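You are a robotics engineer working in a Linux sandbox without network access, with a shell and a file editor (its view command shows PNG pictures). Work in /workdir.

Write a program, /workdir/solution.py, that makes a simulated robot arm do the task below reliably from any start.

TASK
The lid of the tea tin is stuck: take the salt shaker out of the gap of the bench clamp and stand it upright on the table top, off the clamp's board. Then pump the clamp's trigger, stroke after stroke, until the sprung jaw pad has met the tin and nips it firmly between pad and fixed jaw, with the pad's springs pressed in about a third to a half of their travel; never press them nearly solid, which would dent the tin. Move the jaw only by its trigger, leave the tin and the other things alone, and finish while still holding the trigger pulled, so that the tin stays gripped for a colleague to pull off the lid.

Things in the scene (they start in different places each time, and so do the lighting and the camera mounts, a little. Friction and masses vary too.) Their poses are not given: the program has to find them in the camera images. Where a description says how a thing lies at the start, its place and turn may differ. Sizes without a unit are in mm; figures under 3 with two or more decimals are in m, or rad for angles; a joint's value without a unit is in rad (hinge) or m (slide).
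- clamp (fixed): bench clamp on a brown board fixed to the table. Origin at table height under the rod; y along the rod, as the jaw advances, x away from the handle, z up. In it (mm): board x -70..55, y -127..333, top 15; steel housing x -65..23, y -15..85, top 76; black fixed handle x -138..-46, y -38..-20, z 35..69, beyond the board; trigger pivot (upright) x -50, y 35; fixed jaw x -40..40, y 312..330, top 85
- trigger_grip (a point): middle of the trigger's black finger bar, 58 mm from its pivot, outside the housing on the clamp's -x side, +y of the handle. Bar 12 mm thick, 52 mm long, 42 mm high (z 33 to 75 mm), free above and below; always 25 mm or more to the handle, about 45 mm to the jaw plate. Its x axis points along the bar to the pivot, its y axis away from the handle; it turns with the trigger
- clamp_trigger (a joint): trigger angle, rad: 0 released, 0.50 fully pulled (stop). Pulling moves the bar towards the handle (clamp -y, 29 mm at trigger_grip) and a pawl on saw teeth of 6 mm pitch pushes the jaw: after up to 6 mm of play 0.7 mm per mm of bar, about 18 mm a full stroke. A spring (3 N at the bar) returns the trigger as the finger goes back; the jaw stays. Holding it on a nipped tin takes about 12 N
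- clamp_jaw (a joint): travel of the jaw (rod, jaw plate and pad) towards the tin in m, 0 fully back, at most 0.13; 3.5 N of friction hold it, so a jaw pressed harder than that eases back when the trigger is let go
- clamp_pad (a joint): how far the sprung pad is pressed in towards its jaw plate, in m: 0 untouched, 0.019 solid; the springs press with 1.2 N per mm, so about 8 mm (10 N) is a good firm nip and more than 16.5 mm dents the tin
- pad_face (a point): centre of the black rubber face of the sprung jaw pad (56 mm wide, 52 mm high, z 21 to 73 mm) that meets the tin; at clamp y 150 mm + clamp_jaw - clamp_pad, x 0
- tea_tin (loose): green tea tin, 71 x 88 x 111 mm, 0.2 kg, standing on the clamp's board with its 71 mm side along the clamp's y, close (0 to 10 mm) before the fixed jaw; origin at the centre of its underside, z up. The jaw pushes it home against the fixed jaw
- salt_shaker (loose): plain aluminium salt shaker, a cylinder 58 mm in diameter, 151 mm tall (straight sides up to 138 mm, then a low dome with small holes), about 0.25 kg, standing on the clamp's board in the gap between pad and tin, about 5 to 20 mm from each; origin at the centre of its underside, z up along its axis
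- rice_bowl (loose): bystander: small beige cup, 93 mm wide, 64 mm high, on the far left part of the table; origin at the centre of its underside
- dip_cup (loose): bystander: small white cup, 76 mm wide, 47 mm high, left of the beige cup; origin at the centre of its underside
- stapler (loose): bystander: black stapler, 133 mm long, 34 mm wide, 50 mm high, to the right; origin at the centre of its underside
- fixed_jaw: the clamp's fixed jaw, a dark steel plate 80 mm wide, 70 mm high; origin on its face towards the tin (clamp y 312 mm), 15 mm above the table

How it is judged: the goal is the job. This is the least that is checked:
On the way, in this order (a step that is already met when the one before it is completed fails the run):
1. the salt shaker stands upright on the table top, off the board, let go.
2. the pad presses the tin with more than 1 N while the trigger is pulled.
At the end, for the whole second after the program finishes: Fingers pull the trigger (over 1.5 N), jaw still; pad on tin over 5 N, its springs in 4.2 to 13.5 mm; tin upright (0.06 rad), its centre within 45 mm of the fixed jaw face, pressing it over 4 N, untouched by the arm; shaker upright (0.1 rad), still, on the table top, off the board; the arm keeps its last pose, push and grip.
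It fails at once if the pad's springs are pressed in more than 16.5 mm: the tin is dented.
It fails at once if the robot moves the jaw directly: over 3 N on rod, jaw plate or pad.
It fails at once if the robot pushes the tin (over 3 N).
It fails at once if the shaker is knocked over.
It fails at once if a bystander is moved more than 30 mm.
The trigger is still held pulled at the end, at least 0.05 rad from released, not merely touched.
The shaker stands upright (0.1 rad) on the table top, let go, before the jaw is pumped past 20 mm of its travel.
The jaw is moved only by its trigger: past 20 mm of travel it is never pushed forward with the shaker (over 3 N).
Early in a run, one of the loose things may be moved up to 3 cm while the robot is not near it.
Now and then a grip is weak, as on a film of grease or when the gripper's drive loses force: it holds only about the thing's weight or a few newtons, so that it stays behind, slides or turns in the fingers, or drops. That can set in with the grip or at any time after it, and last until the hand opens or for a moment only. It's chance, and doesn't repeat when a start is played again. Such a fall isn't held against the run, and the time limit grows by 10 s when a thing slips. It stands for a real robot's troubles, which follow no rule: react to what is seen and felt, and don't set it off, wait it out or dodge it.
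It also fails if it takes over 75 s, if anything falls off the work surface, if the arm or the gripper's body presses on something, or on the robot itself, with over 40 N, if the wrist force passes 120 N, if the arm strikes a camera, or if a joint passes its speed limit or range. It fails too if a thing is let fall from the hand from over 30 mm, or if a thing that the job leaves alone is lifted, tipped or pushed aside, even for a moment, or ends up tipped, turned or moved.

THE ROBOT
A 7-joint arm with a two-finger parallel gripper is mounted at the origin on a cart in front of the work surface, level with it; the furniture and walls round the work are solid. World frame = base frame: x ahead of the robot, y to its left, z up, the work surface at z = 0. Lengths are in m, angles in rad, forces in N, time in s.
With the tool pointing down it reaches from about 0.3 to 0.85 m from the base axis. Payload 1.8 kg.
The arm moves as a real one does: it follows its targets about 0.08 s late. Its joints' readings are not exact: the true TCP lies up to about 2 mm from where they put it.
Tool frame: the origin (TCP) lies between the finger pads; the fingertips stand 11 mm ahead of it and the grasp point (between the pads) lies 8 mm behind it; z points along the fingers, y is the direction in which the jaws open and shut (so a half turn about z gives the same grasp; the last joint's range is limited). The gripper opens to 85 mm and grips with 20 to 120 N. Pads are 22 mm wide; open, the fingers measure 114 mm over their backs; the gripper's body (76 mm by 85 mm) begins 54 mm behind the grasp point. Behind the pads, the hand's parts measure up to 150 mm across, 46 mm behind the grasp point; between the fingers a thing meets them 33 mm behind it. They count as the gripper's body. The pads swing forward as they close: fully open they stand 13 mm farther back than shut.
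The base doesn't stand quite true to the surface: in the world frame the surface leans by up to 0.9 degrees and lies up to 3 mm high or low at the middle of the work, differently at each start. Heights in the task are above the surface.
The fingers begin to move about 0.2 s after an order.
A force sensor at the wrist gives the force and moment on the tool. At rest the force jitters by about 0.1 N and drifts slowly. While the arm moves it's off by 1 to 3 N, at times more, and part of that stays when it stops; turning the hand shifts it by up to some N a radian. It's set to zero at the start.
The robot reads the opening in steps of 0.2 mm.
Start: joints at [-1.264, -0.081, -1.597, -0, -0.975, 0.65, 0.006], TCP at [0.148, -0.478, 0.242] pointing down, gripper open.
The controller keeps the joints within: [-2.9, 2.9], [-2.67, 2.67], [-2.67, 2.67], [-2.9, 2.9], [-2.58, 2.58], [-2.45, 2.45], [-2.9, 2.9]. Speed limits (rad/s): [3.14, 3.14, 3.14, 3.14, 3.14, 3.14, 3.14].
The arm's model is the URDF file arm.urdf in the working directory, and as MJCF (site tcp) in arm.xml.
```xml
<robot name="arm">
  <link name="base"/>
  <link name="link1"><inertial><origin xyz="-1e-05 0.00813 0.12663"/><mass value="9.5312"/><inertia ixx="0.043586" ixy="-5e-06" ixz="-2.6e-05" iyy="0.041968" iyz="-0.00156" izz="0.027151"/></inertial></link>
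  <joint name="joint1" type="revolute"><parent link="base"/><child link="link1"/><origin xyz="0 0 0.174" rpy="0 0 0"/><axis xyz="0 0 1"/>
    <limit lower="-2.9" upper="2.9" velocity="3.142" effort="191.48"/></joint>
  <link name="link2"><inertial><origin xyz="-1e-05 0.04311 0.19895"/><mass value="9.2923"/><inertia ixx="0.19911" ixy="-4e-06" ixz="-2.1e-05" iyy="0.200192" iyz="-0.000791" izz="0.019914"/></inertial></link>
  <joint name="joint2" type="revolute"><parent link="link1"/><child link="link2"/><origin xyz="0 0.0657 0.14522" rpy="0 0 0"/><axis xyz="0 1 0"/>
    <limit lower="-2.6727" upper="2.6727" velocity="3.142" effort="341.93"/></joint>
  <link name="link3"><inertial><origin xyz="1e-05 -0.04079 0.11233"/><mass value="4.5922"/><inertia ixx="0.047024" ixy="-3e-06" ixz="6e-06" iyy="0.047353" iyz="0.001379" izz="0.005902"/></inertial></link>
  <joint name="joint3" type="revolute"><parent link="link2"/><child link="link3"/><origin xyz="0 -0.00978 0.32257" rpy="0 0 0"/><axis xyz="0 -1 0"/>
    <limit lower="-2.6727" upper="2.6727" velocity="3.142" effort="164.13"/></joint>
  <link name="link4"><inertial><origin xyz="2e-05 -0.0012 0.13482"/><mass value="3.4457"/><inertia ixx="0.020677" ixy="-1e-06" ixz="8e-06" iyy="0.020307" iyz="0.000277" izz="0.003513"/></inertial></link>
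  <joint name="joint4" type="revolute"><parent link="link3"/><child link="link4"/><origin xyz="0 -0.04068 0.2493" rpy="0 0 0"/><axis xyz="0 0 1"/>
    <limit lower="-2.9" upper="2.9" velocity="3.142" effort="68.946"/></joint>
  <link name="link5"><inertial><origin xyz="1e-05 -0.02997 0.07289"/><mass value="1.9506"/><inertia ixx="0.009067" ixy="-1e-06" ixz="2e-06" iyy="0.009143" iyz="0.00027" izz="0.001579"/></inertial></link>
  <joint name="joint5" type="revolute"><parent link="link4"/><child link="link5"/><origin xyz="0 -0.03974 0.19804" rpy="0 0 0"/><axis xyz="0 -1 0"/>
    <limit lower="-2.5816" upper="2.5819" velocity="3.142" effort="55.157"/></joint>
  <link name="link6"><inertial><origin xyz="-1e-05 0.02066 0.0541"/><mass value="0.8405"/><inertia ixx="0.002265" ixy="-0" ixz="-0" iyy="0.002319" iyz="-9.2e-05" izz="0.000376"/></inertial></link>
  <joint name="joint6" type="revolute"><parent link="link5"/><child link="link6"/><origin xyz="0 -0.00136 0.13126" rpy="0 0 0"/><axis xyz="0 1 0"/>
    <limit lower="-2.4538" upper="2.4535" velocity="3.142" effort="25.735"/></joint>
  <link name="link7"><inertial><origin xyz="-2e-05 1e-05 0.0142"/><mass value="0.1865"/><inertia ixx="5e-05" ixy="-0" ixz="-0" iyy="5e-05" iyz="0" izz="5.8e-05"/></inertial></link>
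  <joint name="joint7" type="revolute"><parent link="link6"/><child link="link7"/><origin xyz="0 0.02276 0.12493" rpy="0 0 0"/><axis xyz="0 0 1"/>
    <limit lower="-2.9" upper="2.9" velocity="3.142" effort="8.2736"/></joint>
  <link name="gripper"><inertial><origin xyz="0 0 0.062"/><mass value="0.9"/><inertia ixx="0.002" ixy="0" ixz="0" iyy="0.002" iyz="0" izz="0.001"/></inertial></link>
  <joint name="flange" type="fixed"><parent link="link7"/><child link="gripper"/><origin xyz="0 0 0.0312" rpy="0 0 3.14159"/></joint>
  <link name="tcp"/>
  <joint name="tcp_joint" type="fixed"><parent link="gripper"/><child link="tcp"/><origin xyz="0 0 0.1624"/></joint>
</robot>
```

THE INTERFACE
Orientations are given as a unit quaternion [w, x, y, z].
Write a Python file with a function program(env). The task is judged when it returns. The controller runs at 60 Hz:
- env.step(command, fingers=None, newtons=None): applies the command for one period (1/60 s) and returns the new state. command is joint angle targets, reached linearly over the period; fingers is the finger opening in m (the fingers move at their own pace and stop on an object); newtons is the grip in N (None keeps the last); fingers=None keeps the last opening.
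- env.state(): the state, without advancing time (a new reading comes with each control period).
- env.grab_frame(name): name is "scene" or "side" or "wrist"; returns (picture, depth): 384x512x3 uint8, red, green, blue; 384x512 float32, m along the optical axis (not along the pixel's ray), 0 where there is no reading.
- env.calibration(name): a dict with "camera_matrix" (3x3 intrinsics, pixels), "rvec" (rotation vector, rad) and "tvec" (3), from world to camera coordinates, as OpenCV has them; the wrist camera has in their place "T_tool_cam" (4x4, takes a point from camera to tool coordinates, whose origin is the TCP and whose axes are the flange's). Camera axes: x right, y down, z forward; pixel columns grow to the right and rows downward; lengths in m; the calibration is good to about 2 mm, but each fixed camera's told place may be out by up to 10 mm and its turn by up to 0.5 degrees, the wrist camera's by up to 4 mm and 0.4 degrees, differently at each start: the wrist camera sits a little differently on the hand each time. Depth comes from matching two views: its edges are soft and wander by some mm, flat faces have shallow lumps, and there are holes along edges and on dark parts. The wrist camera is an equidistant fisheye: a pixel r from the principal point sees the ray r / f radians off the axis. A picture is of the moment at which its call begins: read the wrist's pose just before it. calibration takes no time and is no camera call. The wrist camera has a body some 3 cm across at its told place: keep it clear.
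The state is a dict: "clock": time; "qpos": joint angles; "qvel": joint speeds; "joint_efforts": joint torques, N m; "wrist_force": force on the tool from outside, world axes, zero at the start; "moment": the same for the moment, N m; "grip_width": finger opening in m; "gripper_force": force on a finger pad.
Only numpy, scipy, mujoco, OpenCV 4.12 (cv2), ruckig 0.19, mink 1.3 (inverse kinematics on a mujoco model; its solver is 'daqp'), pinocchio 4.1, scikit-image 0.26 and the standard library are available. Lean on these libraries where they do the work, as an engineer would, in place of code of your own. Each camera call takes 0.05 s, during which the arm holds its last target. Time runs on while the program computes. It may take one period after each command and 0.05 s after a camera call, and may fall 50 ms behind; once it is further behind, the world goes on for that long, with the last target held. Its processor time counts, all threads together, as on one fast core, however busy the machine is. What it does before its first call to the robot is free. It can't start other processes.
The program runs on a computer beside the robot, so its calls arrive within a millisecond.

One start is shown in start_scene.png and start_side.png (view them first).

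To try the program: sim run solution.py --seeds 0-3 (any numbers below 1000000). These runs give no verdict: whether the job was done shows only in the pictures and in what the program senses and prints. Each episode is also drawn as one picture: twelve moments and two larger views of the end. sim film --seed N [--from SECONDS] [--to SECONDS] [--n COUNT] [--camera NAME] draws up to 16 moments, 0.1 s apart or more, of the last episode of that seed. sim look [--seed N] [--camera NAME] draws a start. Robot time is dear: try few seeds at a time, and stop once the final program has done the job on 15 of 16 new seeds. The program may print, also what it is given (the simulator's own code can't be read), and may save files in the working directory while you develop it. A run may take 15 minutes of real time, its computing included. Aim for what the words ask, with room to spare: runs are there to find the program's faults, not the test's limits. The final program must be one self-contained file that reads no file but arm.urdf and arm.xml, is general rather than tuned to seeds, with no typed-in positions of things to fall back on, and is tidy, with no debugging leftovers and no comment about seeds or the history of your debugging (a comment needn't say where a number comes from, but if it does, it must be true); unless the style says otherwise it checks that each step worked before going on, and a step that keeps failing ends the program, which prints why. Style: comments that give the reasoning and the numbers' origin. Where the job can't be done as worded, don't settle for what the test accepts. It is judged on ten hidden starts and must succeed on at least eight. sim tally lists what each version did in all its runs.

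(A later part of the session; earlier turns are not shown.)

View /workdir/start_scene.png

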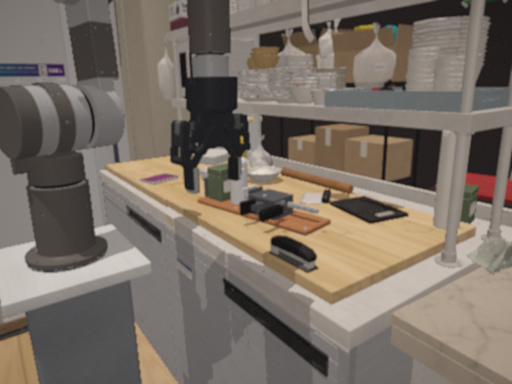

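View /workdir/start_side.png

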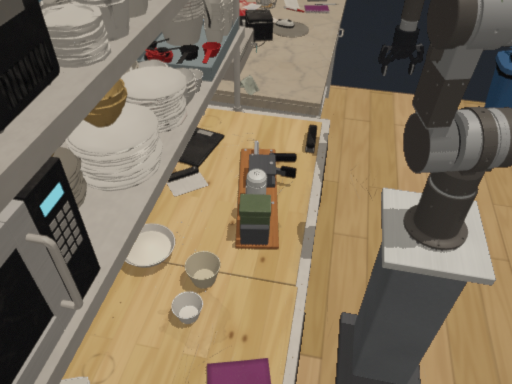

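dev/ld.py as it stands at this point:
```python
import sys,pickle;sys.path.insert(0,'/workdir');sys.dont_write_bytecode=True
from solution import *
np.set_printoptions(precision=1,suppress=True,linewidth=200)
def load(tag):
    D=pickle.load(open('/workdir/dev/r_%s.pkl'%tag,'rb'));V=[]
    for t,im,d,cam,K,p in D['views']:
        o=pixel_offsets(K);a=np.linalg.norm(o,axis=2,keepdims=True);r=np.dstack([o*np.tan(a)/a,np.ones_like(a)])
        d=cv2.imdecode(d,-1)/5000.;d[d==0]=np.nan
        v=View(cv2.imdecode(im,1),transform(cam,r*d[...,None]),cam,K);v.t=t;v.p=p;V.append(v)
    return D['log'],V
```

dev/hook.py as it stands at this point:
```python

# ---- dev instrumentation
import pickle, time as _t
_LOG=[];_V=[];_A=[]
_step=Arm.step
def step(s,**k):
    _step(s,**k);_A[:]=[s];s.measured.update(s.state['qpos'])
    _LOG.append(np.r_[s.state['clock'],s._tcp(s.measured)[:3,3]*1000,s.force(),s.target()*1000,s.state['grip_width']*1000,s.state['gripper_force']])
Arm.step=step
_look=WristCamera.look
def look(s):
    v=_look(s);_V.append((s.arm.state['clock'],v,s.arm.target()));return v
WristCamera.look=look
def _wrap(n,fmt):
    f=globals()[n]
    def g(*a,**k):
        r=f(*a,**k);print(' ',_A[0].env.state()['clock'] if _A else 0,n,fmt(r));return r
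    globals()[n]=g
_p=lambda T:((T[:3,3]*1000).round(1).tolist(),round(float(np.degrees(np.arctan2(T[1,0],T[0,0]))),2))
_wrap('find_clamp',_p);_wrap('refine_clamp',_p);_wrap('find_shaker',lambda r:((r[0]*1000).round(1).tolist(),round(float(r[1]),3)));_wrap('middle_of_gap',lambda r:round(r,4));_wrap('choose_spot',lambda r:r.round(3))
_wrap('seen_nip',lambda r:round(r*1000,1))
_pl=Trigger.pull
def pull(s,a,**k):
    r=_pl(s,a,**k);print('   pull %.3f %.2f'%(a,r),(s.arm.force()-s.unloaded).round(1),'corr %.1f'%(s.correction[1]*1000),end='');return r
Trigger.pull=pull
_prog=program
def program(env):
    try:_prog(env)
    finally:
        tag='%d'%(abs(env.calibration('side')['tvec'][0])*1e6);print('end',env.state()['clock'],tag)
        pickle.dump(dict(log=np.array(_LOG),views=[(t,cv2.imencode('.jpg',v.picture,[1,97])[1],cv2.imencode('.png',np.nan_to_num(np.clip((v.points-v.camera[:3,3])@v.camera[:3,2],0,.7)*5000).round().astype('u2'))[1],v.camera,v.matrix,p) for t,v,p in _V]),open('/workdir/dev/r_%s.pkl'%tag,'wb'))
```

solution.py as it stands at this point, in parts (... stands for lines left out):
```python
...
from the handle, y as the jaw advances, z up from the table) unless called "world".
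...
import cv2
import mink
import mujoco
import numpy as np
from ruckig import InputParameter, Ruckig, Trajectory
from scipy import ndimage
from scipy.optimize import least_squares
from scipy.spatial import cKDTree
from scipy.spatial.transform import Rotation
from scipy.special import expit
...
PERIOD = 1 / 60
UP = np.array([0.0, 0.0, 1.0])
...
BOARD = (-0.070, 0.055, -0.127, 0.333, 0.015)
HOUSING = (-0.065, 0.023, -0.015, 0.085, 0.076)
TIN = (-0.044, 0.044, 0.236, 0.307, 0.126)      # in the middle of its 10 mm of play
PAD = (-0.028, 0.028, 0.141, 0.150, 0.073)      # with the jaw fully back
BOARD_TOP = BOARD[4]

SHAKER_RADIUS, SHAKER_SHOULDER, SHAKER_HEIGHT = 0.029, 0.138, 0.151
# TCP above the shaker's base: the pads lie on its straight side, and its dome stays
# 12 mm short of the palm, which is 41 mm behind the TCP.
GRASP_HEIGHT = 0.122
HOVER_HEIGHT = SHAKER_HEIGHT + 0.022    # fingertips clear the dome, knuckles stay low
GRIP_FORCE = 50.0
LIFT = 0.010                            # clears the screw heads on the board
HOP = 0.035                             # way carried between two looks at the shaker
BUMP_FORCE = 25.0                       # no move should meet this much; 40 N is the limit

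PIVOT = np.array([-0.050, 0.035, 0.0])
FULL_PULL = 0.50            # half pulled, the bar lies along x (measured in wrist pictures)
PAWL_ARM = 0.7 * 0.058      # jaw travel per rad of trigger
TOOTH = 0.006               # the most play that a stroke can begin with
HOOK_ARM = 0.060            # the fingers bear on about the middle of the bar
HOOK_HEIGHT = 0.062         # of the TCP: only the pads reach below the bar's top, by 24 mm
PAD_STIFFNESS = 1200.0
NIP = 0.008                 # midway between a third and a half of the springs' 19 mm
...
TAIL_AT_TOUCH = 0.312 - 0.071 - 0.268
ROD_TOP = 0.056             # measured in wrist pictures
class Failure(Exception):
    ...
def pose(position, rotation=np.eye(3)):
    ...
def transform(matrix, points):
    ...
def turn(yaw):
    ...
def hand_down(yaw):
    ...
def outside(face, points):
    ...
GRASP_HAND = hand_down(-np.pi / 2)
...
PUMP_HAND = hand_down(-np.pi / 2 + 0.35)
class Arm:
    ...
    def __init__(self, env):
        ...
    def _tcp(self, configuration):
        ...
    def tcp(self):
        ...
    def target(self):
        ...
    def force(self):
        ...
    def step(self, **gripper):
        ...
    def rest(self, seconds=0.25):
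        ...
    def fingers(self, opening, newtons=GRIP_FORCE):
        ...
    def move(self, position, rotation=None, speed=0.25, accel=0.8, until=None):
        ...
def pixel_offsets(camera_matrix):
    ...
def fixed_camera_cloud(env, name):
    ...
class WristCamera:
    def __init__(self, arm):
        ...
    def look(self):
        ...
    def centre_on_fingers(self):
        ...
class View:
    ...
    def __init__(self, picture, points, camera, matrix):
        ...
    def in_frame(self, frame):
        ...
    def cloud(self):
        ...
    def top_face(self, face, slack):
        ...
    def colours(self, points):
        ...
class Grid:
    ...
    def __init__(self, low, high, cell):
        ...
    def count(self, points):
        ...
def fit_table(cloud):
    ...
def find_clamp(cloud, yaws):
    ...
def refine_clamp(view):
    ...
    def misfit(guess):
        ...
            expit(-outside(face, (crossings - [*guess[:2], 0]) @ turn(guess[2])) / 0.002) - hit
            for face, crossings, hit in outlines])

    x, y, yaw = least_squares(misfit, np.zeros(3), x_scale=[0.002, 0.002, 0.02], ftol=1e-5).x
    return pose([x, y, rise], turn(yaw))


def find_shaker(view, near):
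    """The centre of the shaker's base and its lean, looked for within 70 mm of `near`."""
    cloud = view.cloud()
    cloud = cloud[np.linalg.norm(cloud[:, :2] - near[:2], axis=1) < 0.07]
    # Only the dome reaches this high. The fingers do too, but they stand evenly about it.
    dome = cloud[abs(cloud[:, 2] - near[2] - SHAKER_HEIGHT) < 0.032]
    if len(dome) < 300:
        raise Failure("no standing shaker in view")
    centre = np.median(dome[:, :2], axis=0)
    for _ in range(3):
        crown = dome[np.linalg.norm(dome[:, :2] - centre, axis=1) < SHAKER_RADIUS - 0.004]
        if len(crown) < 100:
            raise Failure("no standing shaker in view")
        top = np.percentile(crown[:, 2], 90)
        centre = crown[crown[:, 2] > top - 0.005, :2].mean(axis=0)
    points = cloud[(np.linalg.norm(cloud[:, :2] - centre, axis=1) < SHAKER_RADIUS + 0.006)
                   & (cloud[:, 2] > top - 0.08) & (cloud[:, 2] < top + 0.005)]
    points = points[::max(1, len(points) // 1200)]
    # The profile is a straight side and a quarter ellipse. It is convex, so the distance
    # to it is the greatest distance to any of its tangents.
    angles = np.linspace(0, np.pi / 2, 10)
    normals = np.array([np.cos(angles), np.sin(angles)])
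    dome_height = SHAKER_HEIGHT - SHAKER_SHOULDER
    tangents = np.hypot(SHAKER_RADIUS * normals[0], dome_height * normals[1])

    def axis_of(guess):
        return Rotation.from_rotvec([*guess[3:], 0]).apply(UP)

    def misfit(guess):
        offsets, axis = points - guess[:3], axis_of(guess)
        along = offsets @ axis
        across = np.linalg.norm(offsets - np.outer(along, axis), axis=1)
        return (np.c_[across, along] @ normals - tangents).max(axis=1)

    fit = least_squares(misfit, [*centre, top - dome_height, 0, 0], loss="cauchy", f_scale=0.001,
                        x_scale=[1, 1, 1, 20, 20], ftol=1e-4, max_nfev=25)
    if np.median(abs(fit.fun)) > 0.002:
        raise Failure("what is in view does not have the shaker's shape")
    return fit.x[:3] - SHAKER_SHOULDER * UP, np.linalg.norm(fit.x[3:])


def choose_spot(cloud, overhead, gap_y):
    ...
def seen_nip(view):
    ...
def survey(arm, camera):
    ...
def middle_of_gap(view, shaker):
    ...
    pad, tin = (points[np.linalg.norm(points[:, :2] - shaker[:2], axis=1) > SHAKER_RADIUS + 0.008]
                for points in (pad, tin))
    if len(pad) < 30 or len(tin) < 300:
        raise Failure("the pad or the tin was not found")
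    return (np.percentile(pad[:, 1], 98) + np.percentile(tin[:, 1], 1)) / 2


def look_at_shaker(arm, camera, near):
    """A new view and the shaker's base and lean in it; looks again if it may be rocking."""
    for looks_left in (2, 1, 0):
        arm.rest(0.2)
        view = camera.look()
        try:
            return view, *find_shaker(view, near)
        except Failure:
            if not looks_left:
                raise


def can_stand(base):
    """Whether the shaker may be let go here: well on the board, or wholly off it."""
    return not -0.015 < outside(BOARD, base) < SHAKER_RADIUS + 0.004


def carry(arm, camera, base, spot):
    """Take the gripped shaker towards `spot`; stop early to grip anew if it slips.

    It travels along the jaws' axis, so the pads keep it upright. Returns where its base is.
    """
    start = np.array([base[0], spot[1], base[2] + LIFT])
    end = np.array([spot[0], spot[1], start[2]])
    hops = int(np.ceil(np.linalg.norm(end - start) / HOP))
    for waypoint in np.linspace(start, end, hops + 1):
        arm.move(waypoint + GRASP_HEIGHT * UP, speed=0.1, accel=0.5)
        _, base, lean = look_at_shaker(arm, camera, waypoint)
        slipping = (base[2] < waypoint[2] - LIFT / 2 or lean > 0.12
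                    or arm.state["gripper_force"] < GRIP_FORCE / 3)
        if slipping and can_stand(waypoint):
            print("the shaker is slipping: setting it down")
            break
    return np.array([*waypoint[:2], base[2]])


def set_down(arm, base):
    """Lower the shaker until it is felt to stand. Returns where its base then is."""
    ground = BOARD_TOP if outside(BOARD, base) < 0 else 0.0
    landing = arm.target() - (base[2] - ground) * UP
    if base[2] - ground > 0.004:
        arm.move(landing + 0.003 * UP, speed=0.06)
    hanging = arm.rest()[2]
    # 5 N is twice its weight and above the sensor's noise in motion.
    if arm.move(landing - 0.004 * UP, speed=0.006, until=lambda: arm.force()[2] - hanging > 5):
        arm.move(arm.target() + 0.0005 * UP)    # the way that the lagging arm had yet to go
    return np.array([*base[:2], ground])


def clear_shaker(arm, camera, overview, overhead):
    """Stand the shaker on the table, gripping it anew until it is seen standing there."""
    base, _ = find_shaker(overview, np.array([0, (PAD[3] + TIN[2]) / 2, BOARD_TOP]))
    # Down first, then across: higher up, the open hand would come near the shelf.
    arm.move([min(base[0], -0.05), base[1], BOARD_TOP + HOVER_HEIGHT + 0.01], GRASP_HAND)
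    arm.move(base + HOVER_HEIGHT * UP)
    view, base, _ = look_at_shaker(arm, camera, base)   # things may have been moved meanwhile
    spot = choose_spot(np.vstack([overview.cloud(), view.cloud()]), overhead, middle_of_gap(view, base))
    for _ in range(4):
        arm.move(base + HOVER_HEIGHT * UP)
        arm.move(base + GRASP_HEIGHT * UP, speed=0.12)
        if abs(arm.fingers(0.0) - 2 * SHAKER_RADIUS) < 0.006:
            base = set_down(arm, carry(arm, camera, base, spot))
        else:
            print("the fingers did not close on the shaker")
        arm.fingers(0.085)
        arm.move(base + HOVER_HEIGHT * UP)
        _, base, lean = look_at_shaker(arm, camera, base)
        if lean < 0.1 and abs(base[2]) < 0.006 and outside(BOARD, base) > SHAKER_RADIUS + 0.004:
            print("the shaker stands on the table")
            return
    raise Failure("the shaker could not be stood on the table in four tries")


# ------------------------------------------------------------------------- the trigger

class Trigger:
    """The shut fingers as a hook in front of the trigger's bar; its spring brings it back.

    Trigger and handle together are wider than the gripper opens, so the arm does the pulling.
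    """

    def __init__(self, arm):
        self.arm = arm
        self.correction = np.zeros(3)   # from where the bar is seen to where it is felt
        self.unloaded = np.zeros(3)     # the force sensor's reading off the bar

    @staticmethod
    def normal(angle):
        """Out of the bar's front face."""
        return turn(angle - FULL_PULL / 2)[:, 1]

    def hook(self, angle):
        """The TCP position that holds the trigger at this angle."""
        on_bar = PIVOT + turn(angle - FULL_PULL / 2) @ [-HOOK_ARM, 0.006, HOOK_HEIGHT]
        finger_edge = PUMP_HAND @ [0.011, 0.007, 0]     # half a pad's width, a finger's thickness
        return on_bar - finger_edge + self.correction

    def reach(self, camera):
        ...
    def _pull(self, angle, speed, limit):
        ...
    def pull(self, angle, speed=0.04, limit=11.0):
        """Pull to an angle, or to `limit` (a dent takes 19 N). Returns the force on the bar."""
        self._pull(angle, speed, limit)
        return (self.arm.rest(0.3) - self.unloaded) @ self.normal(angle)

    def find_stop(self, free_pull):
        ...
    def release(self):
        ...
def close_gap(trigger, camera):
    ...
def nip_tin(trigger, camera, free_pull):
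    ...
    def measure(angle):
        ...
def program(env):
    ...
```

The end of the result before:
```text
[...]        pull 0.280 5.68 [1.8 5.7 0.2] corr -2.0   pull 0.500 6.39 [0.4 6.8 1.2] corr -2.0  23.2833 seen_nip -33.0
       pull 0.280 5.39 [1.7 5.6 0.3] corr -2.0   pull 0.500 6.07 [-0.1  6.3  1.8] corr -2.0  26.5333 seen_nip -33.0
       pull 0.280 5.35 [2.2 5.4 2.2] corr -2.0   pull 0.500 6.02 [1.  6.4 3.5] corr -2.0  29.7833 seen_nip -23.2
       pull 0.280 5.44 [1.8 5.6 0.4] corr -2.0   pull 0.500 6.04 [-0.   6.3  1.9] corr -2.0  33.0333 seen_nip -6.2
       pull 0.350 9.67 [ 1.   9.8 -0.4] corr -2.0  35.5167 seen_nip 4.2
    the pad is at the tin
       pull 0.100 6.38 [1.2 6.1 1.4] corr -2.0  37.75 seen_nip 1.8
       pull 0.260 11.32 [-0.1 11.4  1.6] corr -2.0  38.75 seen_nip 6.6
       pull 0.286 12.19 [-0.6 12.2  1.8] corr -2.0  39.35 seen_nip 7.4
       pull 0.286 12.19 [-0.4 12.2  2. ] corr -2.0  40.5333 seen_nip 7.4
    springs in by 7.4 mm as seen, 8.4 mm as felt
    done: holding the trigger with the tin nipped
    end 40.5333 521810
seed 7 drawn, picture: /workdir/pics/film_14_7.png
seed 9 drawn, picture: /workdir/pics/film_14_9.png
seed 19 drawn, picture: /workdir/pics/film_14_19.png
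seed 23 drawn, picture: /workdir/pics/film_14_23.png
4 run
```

```bash
cd /workdir; python - <<'E'
s=open('solution.py').read()
def rep(a,b):
    global s
    assert s.count(a)==1,a
    s=s.replace(a,b)
rep('''    @staticmethod
    def normal(angle):
        """Out of the bar's front face."""
        return turn(angle - FULL_PULL / 2)[:, 1]
''','''    @staticmethod
    def lever(angle):
        """From the pivot to where the fingers bear, on the face of the 12 mm thick bar."""
        return turn(angle - FULL_PULL / 2) @ [-HOOK_ARM, 0.006, 0]
''')
rep('''        on_bar = PIVOT + turn(angle - FULL_PULL / 2) @ [-HOOK_ARM, 0.006, HOOK_HEIGHT]
''','''        on_bar = PIVOT + self.lever(angle) + HOOK_HEIGHT * UP
''')
rep('''(a dent takes 19 N). Returns the force on the bar."""''','''(a dent takes 19 N). Returns the turning force."""''')
rep('''        return (self.arm.rest(0.3) - self.unloaded) @ self.normal(angle)
''','''        on_bar = self.unloaded - self.arm.rest(0.3)
        return np.cross(self.lever(angle), on_bar)[2] / HOOK_ARM
''')
open('solution.py','w').write(s)
E
cat > dev/exp.py <<'E'
class Loose:
    def __init__(s,env): s.env=env;s.n=0;s.armed=False;s.arm=None
    def __getattr__(s,k): return getattr(s.env,k)
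    def step(s,q,fingers=None,newtons=None):
        if fingers==0.0: s.armed=True
        elif s.armed and fingers is None:
            p=s.arm.target()
            if (s.n==0 and p[2]>.140) or (s.n==1 and abs(p[0])>.022) or (s.n==2 and abs(p[0])>.066):
                s.n+=1;s.armed=False;fingers=.059;print('LOOSEN',p)
        return s.env.step(q,fingers=fingers,newtons=newtons)
def program(env):
    env=Loose(env);arm=env.arm=Arm(env);camera=WristCamera(arm);camera.centre_on_fingers()
    ov,oh=survey(arm,camera);clear_shaker(arm,camera,ov,oh)
E
cat solution.py dev/exp.py dev/hook.py > dev/t.py; sim run dev/t.py --seeds 4
```

```text
seed 4: stopped at 19.76 s: the program stopped with an error, or used up its computing time (19.76 s, 0.16 s of it while the program computed)
  peaks (forces smoothed over 0.04 s; joint_speed as a share of its limit): {'wrist_N': 7.84, 'joint_speed': 0.38}
  printed:
    Traceback (most recent call last):
      File "/workdir/dev/t.py", line 673, in program
        try:_prog(env)
            ~~~~~^^^^^
      File "/workdir/dev/t.py", line 645, in program
        ov,oh=survey(arm,camera);clear_shaker(arm,camera,ov,oh)
                                 ~~~~~~~~~~~~^^^^^^^^^^^^^^^^^^
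      File "/workdir/dev/t.py", line 500, in clear_shaker
        base = set_down(arm, carry(arm, camera, base, spot))
                             ~~~~~^^^^^^^^^^^^^^^^^^^^^^^^^
      File "/workdir/dev/t.py", line 466, in carry
        _, base, lean = look_at_shaker(arm, camera, waypoint)
                        ~~~~~~~~~~~~~~^^^^^^^^^^^^^^^^^^^^^^^
      File "/workdir/dev/t.py", line 445, in look_at_shaker
        return view, *find_shaker(view, near)
                      ~~~~~~~~~~~^^^^^^^^^^^^
      File "/workdir/dev/t.py", line 662, in g
        r=f(*a,**k);print(' ',_A[0].env.state()['clock'] if _A else 0,n,fmt(r));return r
      File "/workdir/dev/t.py", line 370, in find_shaker
        raise Failure("what is in view does not have the shaker's shape")
    program.Failure: what is in view does not have the shaker's shape
      0 find_clamp ([544.2, -188.0, -6.9], -18.0)
      2.7 find_clamp ([544.2, -188.0, 0.4], -18.0)
      2.7 refine_clamp ([-0.5, -1.2, 0.0], -2.29)
      2.7583 find_shaker ([-2.0, 194.8, 14.7], 0.028)
      4.5083 find_shaker ([-2.9, 194.4, 14.6], 0.016)
      4.5083 middle_of_gap 0.1933
      4.5083 choose_spot [-0.122  0.193  0.   ]
    LOOSEN [-0.00289996  0.194039    0.14015678]
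      6.6417 find_shaker ([-3.6, 192.7, 14.9], 0.017)
    the shaker is slipping: setting it down
      9.0083 find_shaker ([-4.1, 193.2, 14.6], 0.024)
      11.1417 find_shaker ([-4.3, 193.1, 24.2], 0.005)
    LOOSEN [-0.02228439  0.1933055   0.14664022]
      12.025 find_shaker ([-33.8, 193.2, 15.3], 0.028)
    the shaker is slipping: setting it down
      14.475 find_shaker ([-34.9, 193.0, 14.8], 0.013)
      16.6083 find_shaker ([-35.3, 193.1, 24.4], 0.01)
      17.4917 find_shaker ([-63.9, 193.7, 26.7], 0.011)
    LOOSEN [-0.06630681  0.19330548  0.14675735]
      18.375 find_shaker ([-93.7, 193.3, 13.4], 0.079)
    end 19.7583 545152
seed 4 drawn, picture: /workdir/pics/film_15_4.png
1 run
```

```bash
cd /workdir; python - <<'E'
import sys;sys.path.insert(0,'dev')
from ld import *
L,V=load('545152');print(L[L[:,0]>17.5][::8])
o=[np.hstack([v.picture[...,::-1] for v in V[-5:-2]]),np.hstack([cv2.applyColorMap(np.nan_to_num(np.clip((v.points[...,2]-.08)*2000,0,255)).astype('u1'),cv2.COLORMAP_TURBO) for v in V[-5:-2]])]
cv2.imwrite('dev/a.png',np.vstack(o))
E
cp dev/r_545152.pkl dev/r_slip.pkl
```

View /workdir/dev/a.png

```text
[[  17.5  -64.2  193.2  147.6   -0.4    0.8   -2.3  -64.1  193.3  146.8   56.2   55. ]
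 [  17.6  -64.   193.4  147.8   -0.1    0.6   -1.9  -66.3  193.3  146.8   56.2   55. ]
 [  17.8  -70.2  192.9  144.8    0.7    0.8   -2.7  -76.   193.3  146.8   56.2   55. ]
 [  17.9  -82.1  193.2  146.6   -2.2    1.    -1.7  -87.7  193.3  146.8   58.9    1. ]
 [  18.   -91.4  193.6  147.9   -1.1    0.5    0.3  -93.   193.3  146.8   58.9    0.2]
 [  18.2  -93.3  193.6  147.5   -0.8    0.5    0.8  -93.3  193.3  146.8   58.9    0.3]
 [  18.3  -92.9  193.8  147.6   -0.4    0.6   -0.1  -93.3  193.3  146.8   58.9    0.1]
 [  18.5  -92.9  193.7  147.5   -0.5    0.5    0.   -94.3  193.3  146.8   58.9    0.2]
 [  18.6  -96.5  192.9  145.6   -0.2    0.8   -0.4 -102.2  193.3  146.8   58.9    0.1]
 [  18.8 -107.7  192.9  145.8   -0.7    0.8   -0.3 -114.3  193.3  146.8   58.9    0.3]
 [  18.9 -118.8  193.4  147.1   -1.5   -0.     0.1 -121.7  193.3  146.8   58.9    0.1]
 [  19.  -122.5  193.5  147.4   -1.1    0.8   -0.  -122.5  193.3  146.8   58.9    0.2]
 [  19.2 -122.5  193.5  147.3   -0.9    0.9    0.4 -122.5  193.3  146.8   58.9    0.4]
 [  19.3 -122.6  193.5  147.3   -1.1    0.7    0.3 -122.5  193.3  146.8   58.9    0.4]
 [  19.5 -122.4  193.5  147.3   -1.4    0.5    0.5 -122.5  193.3  146.8   58.9    0.5]
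 [  19.7 -122.5  193.5  147.3   -1.4    0.7    0.4 -122.5  193.3  146.8   58.9    0.5]]
```

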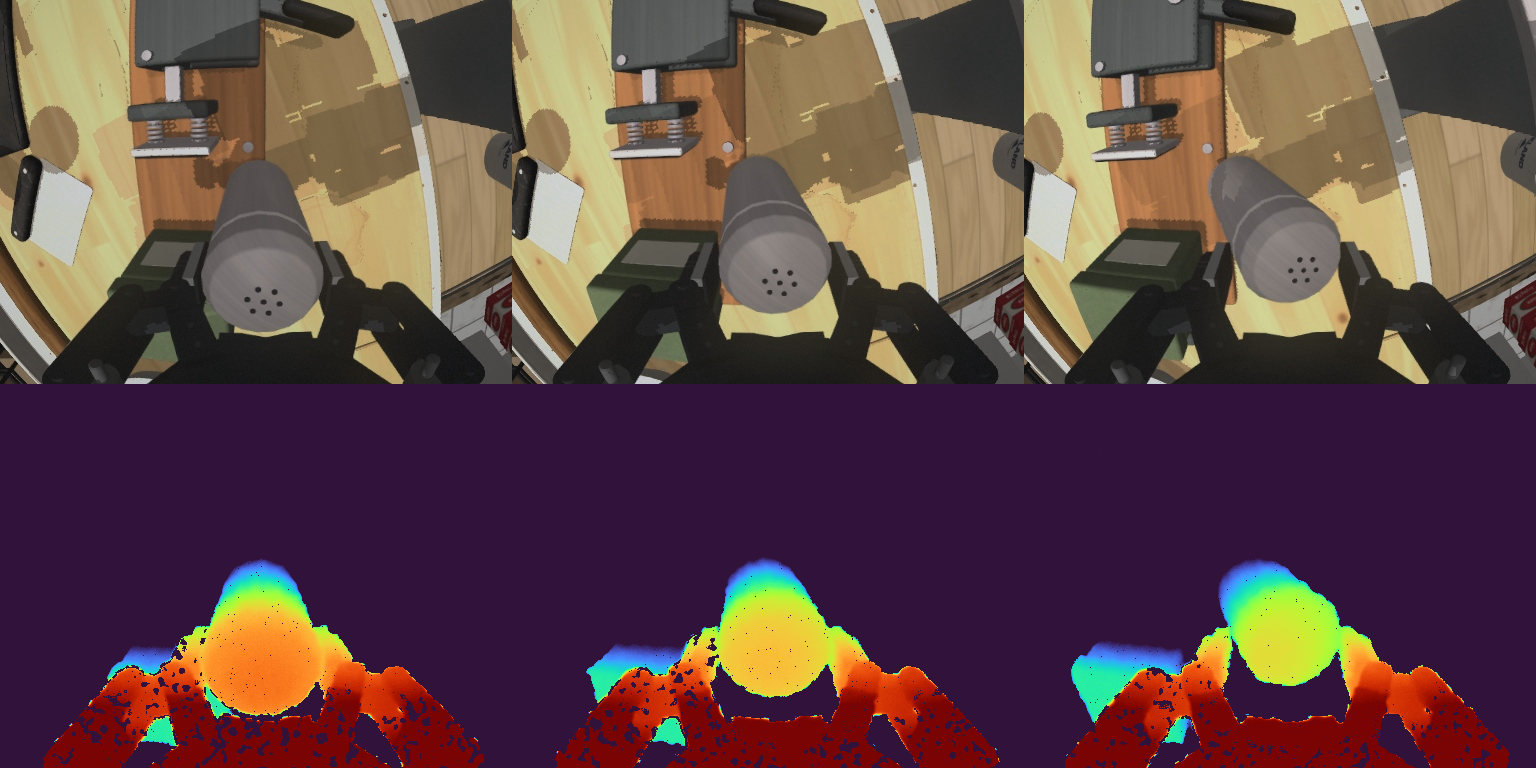

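```bash
cd /workdir; python - <<'E'
s=open('solution.py').read()
def rep(a,b):
    global s
    assert s.count(a)==1,a
    s=s.replace(a,b)
rep('''    """The centre of the shaker's base and its lean, looked for within 70 mm of `near`."""
    cloud = view.cloud()
''','''    """The shaker's base (taken as plumb below its dome) and its lean, within 70 mm of `near`."""
''')
rep('def find_shaker(view, near):','def find_shaker(cloud, near):')
rep('''    # Only the dome reaches this high. The fingers do too, but they stand evenly about it.
''','''    # Nothing else stands this high: the tin's lid is 40 mm below the shaker's top.
''')
rep('''# 12 mm short of the palm''','''# 9 mm short of the palm''')
rep('GRASP_HEIGHT = 0.122','GRASP_HEIGHT = 0.119')
rep('LIFT = 0.010                            # clears the screw heads on the board','LIFT = 0.008                            # well clear of the board, and no height to fall from')
a=s.index('def look_at_shaker');b=s.index('# ------------------------------------------------------------------------- the trigger')
s=s[:a]+'''def look_at_shaker(arm, camera, near):
    """A new view and the shaker's base and lean in it; looks again if it may be rocking."""
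    for looks_left in (2, 1, 0):
        arm.rest(0.2)
        view = camera.look()
        cloud = view.cloud()
        x, y, z = transform(np.linalg.inv(arm.tcp()), cloud).T
        fingers = (abs(y) > arm.state["grip_width"] / 2 - 0.003) & (abs(x) < 0.025) & (z < 0.016)
        palm = z < -0.038
        try:
            return view, *find_shaker(cloud[~(fingers | palm)], near)
        except Failure:
            if not looks_left:
                raise


def clear_of_board(base):
    return outside(BOARD, base) > SHAKER_RADIUS + 0.005


def carry(arm, camera, base, spot):
    """Take the gripped shaker towards `spot`, but stop if it slips. Returns where it is.

    It travels along the jaws' axis, so the pads keep it upright.
    """
    def grip_is_weak():
        return arm.state["gripper_force"] < GRIP_FORCE / 3

    held_at = arm.tcp()[2, 3] - base[2]
    start = np.array([base[0], spot[1], base[2] + LIFT])
    end = np.array([spot[0], spot[1], start[2]])
    hops = int(np.ceil(np.linalg.norm(end - start) / HOP))
    for waypoint in np.linspace(start, end, hops + 1):
        weak = arm.move(waypoint + GRASP_HEIGHT * UP, speed=0.1, accel=0.5, until=grip_is_weak)
        _, base, lean = look_at_shaker(arm, camera, arm.target() - GRASP_HEIGHT * UP)
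        sunk = arm.tcp()[2, 3] - base[2] - held_at
        if weak or sunk > LIFT / 2 or lean > 0.1:
            print("the shaker is slipping: setting it down")
            break
    return base


def set_down(arm, base):
    """Lower the shaker until it is felt to rest, and let go. Returns where its base is."""
    over_board = not clear_of_board(base) and base[2] > BOARD_TOP - 0.005
    ground = BOARD_TOP if over_board else 0.0
    height = base[2] - ground
    landing = arm.target() - height * UP
    if height > 0.004:
        arm.move(landing + 0.003 * UP, speed=0.06)
    hanging = arm.rest()[2]
    # 5 N is twice its weight and above the sensor's noise in motion.
    if arm.move(landing - 0.004 * UP, speed=0.006, until=lambda: arm.force()[2] - hanging > 5):
        arm.move(arm.target() + 0.0005 * UP)    # the way that the lagging arm had yet to go
    # On the board's edge it cannot stand alone: there the fingers stay close, to prop it.
    on_edge = over_board and outside(BOARD, base) > -0.01
    arm.fingers(2 * SHAKER_RADIUS + 0.012 if on_edge else OPEN)
    return np.array([*base[:2], ground])


def clear_shaker(arm, camera, overview, overhead):
    """Stand the shaker on the table, gripping it anew until it is seen standing there."""
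    base, _ = find_shaker(overview.cloud(), np.array([0, (PAD[3] + TIN[2]) / 2, BOARD_TOP]))
    # Down first, then across: higher up, the open hand would come near the shelf.
    arm.move([min(base[0], -0.05), base[1], BOARD_TOP + HOVER_HEIGHT + 0.01], GRASP_HAND)
    arm.move(base + HOVER_HEIGHT * UP)
    view, base, _ = look_at_shaker(arm, camera, base)   # things may have been moved meanwhile
    gap_y = middle_of_gap(view, base)
    spot = choose_spot(np.vstack([overview.cloud(), view.cloud()]), overhead, gap_y)
    arm.move(base + HOVER_HEIGHT * UP)
    for _ in range(5):
        arm.move(base + GRASP_HEIGHT * UP, speed=0.12)
        if abs(arm.fingers(0.0) - 2 * SHAKER_RADIUS) < 0.006:
            base = set_down(arm, carry(arm, camera, base, spot))
        else:
            print("the fingers did not close on the shaker")
            arm.fingers(OPEN)
        _, base, lean = look_at_shaker(arm, camera, base)
        if lean < 0.08 and abs(base[2]) < 0.006 and clear_of_board(base):
            break
    else:
        raise Failure("the shaker could not be stood on the table in five tries")
    if arm.state["grip_width"] < OPEN - 0.005:
        arm.fingers(OPEN)
    arm.move([*arm.target()[:2], HOVER_HEIGHT])
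    print("the shaker stands on the table")


'''+s[b:]
rep('GRIP_FORCE = 50.0\n','OPEN = 0.085\nGRIP_FORCE = 50.0                       # twenty times the shaker\'s weight\n')
open('solution.py','w').write(s)
E
python - <<'E'
import sys;sys.path.insert(0,'/workdir/dev')
from ld import *
L,V=load('slip')
for v in V[2:]:
    f=L[min(np.searchsorted(L[:,0],v.t),len(L)-1)];c=v.cloud();x,y,z=transform(np.linalg.inv(pose(f[1:4]/1000,GRASP_HAND)),c).T
    m=((abs(y)>f[10]/2000-.003)&(abs(x)<.025)&(z<.016))|(z<-.038)
    try:b,l=find_shaker(c[~m],np.r_[v.p[:2],.023]);print(b*1000,round(l,3))
    except Failure as e:print(e)
E
```

```text
[ -2.9 194.4  14.6] 0.017
[ -3.7 192.7  14.9] 0.013
[ -4.1 193.2  14.6] 0.024
[ -4.4 193.2  24.2] 0.008
[-33.9 193.3  15.2] 0.026
[-34.9 193.   14.7] 0.012
[-35.3 193.2  24.3] 0.013
[-63.9 193.8  26.7] 0.013
[-93.8 193.2  13.3] 0.083
[-127.4  192.8    2.9] 0.362
[-127.3  192.8    2.9] 0.362
[-127.4  192.8    2.9] 0.36
```

```bash
cd /workdir; python - <<'E'
s=open('solution.py').read()
def rep(a,b):
    global s
    assert s.count(a)==1,a
    s=s.replace(a,b)
rep('''        if lean < 0.08 and abs(base[2]) < 0.006 and clear_of_board(base):
''','''        if stands_on_table(base, lean):
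''')
rep('''def carry(''','''def stands_on_table(base, lean):
    return lean < 0.08 and abs(base[2]) < 0.006 and clear_of_board(base)


def carry(''')
rep('''    print("the shaker stands on the table")
''','''    _, base, lean = look_at_shaker(arm, camera, base)
    if not stands_on_table(base, lean):
        raise Failure("the shaker did not stay standing when the hand left it")
    print("the shaker stands on the table")
''')
open('solution.py','w').write(s)
E
sed -i 's/(s.n==1 and abs(p\[0\])>.022) or (s.n==2 and abs(p\[0\])>.066)/(s.n==1 and abs(p[0])>.066) or (s.n==2 and abs(p[0])>.090)/' dev/exp.py
cat solution.py dev/exp.py dev/hook.py > dev/t.py; sim run dev/t.py --seeds 4
```

```text
seed 4: stopped at 22.49 s: the program stopped with an error, or used up its computing time (22.49 s, 0.17 s of it while the program computed)
  peaks (forces smoothed over 0.04 s; joint_speed as a share of its limit): {'wrist_N': 14.25, 'joint_speed': 0.38}
  printed:
    Traceback (most recent call last):
      File "/workdir/dev/t.py", line 695, in program
        try:_prog(env)
            ~~~~~^^^^^
      File "/workdir/dev/t.py", line 667, in program
        ov,oh=survey(arm,camera);clear_shaker(arm,camera,ov,oh)
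                                 ~~~~~~~~~~~~^^^^^^^^^^^^^^^^^^
      File "/workdir/dev/t.py", line 516, in clear_shaker
        base = set_down(arm, carry(arm, camera, base, spot))
      File "/workdir/dev/t.py", line 492, in set_down
        arm.move(landing + 0.003 * UP, speed=0.06)
        ~~~~~~~~^^^^^^^^^^^^^^^^^^^^^^^^^^^^^^^^^^
      File "/workdir/dev/t.py", line 180, in move
        raise Failure("the hand met something unexpected")
    program.Failure: the hand met something unexpected
      0 find_clamp ([544.2, -188.0, -6.9], -18.0)
      2.6667 find_clamp ([544.2, -188.0, 0.4], -18.0)
      2.6667 refine_clamp ([-0.6, -1.0, 0.1], -2.34)
      2.6667 find_shaker ([-2.3, 194.7, 14.7], 0.027)
      4.4667 find_shaker ([-2.4, 194.3, 14.6], 0.024)
      4.4667 middle_of_gap 0.1928
      4.525 choose_spot [-0.122  0.193  0.   ]
    LOOSEN [-0.00244324  0.19308374  0.14002171]
      6.5917 find_shaker ([-1.0, 194.6, 14.7], 0.01)
    the shaker is slipping: setting it down
      8.3083 find_shaker ([-1.3, 194.4, 14.7], 0.007)
      9.8083 find_shaker ([-1.8, 194.6, 22.3], 0.007)
      10.6917 find_shaker ([-31.3, 194.0, 24.8], 0.009)
      11.575 find_shaker ([-61.7, 194.5, 24.2], 0.014)
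    LOOSEN [-0.06693117  0.19278783  0.14168213]
      12.225 find_shaker ([-85.4, 194.1, 14.8], 0.016)
    the shaker is slipping: setting it down
      13.8917 find_shaker ([-91.6, 194.3, 13.9], 0.062)
    LOOSEN [-0.09161153  0.19428724  0.13292417]
      15.1917 find_shaker ([-92.9, 195.0, 13.9], 0.053)
    the shaker is slipping: setting it down
      16.7083 find_shaker ([-98.4, 194.9, 12.8], 0.093)
      18.1917 find_shaker ([-100.9, 194.8, 19.9], 0.107)
    the shaker is slipping: setting it down
      20.6083 find_shaker ([-105.2, 193.4, 11.2], 0.15)
      22.075 find_shaker ([-108.5, 193.6, 17.5], 0.166)
    the shaker is slipping: setting it down
    end 22.4917 545152
seed 4 drawn, picture: /workdir/pics/film_16_4.png
1 run
```

```bash
cd /workdir; python - <<'E'
s=open('solution.py').read()
def rep(a,b,n=1):
    global s
    assert s.count(a)==n,(a,s.count(a))
    s=s.replace(a,b)
rep('''"""The shaker's base (taken as plumb below its dome) and its lean, within 70 mm of `near`."""''','''"""The centre of the shaker's base and its lean (a rotation), within 70 mm of `near`."""''')
rep('''    def axis_of(guess):
        return Rotation.from_rotvec([*guess[3:], 0]).apply(UP)
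''','''    def lean_of(guess):
        return Rotation.from_rotvec([*guess[3:], 0])
''')
rep('axis_of(guess)\n','lean_of(guess).apply(UP)\n')
rep('''    return fit.x[:3] - SHAKER_SHOULDER * UP, np.linalg.norm(fit.x[3:])
''','''    lean = lean_of(fit.x)
    if lean.magnitude() < 0.045:        # depth noise alone gives nearly this much
        lean = Rotation.identity()
    return fit.x[:3] - SHAKER_SHOULDER * lean.apply(UP), lean
''')
rep('return lean < 0.08 and','return lean.magnitude() < 0.08 and')
rep('''        weak = arm.move(waypoint + GRASP_HEIGHT * UP, speed=0.1, accel=0.5, until=grip_is_weak)
''','''        weak = arm.move(waypoint + GRASP_HEIGHT * UP, GRASP_HAND, speed=0.1, accel=0.5,
                        until=grip_is_weak)
''')
rep('or lean > 0.1:','or lean.magnitude() > 0.1:')
rep('''        arm.move(base + GRASP_HEIGHT * UP, speed=0.12)
''','''        # Gripped along its own axis, a shaker left leaning by a slip comes upright with the hand.
        arm.move(base + GRASP_HEIGHT * lean.apply(UP), lean.as_matrix() @ GRASP_HAND, speed=0.12)
''')
rep('''    view, base, _ = look_at_shaker(arm, camera, base)   # things may have been moved meanwhile''','''    view, base, lean = look_at_shaker(arm, camera, base)    # it may have been moved meanwhile''')
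open('solution.py','w').write(s)
h=open('dev/hook.py').read().replace('float(r[1]),3','float(r[1].magnitude()),3');open('dev/hook.py','w').write(h)
E
cat solution.py dev/exp.py dev/hook.py > dev/t.py; sim run dev/t.py --seeds 4
```

```text
seed 4: ran (24.42 s, 0.34 s of it while the program computed)
  peaks (forces smoothed over 0.04 s; joint_speed as a share of its limit): {'wrist_N': 7.7, 'joint_speed': 0.38}
  printed:
      0 find_clamp ([544.2, -188.0, -6.9], -18.0)
      2.7 find_clamp ([544.2, -188.0, 0.4], -18.0)
      2.7583 refine_clamp ([-0.5, -1.2, 0.0], -2.29)
      2.7583 find_shaker ([-2.0, 194.8, 14.7], 0.0)
      4.5083 find_shaker ([-2.9, 194.4, 14.6], 0.0)
      4.5083 middle_of_gap 0.1933
      4.575 choose_spot [-0.122  0.193  0.   ]
    LOOSEN [-0.00288877  0.1935253   0.14008184]
      6.5417 find_shaker ([-3.1, 193.7, 14.8], 0.0)
    the shaker is slipping: setting it down
      8.275 find_shaker ([-3.0, 193.7, 14.8], 0.0)
      9.725 find_shaker ([-3.2, 193.6, 21.2], 0.0)
      10.6083 find_shaker ([-32.7, 193.3, 23.9], 0.0)
      11.4917 find_shaker ([-62.5, 194.0, 23.5], 0.0)
    LOOSEN [-0.06674735  0.19330549  0.14175518]
      12.125 find_shaker ([-85.0, 193.4, 14.9], 0.0)
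    the shaker is slipping: setting it down
      13.8083 find_shaker ([-83.2, 192.0, 14.3], 0.056)
      15.375 find_shaker ([-83.1, 194.8, 23.3], 0.0)
    LOOSEN [-0.0904146   0.19330545  0.14134408]
      16.0583 find_shaker ([-101.9, 193.9, 0.1], 0.0)
    the shaker is slipping: setting it down
      17.8417 find_shaker ([-102.0, 193.9, 0.1], 0.0)
      19.4917 find_shaker ([-102.9, 193.9, 8.5], 0.0)
      20.175 find_shaker ([-121.6, 193.5, 4.7], 0.0)
    the shaker is slipping: setting it down
      22.1083 find_shaker ([-121.0, 193.3, 0.2], 0.0)
      23.0083 find_shaker ([-120.9, 192.9, 0.1], 0.0)
    the shaker stands on the table
    end 23.0083 545152
seed 4 drawn, picture: /workdir/pics/film_17_4.png
1 run
```

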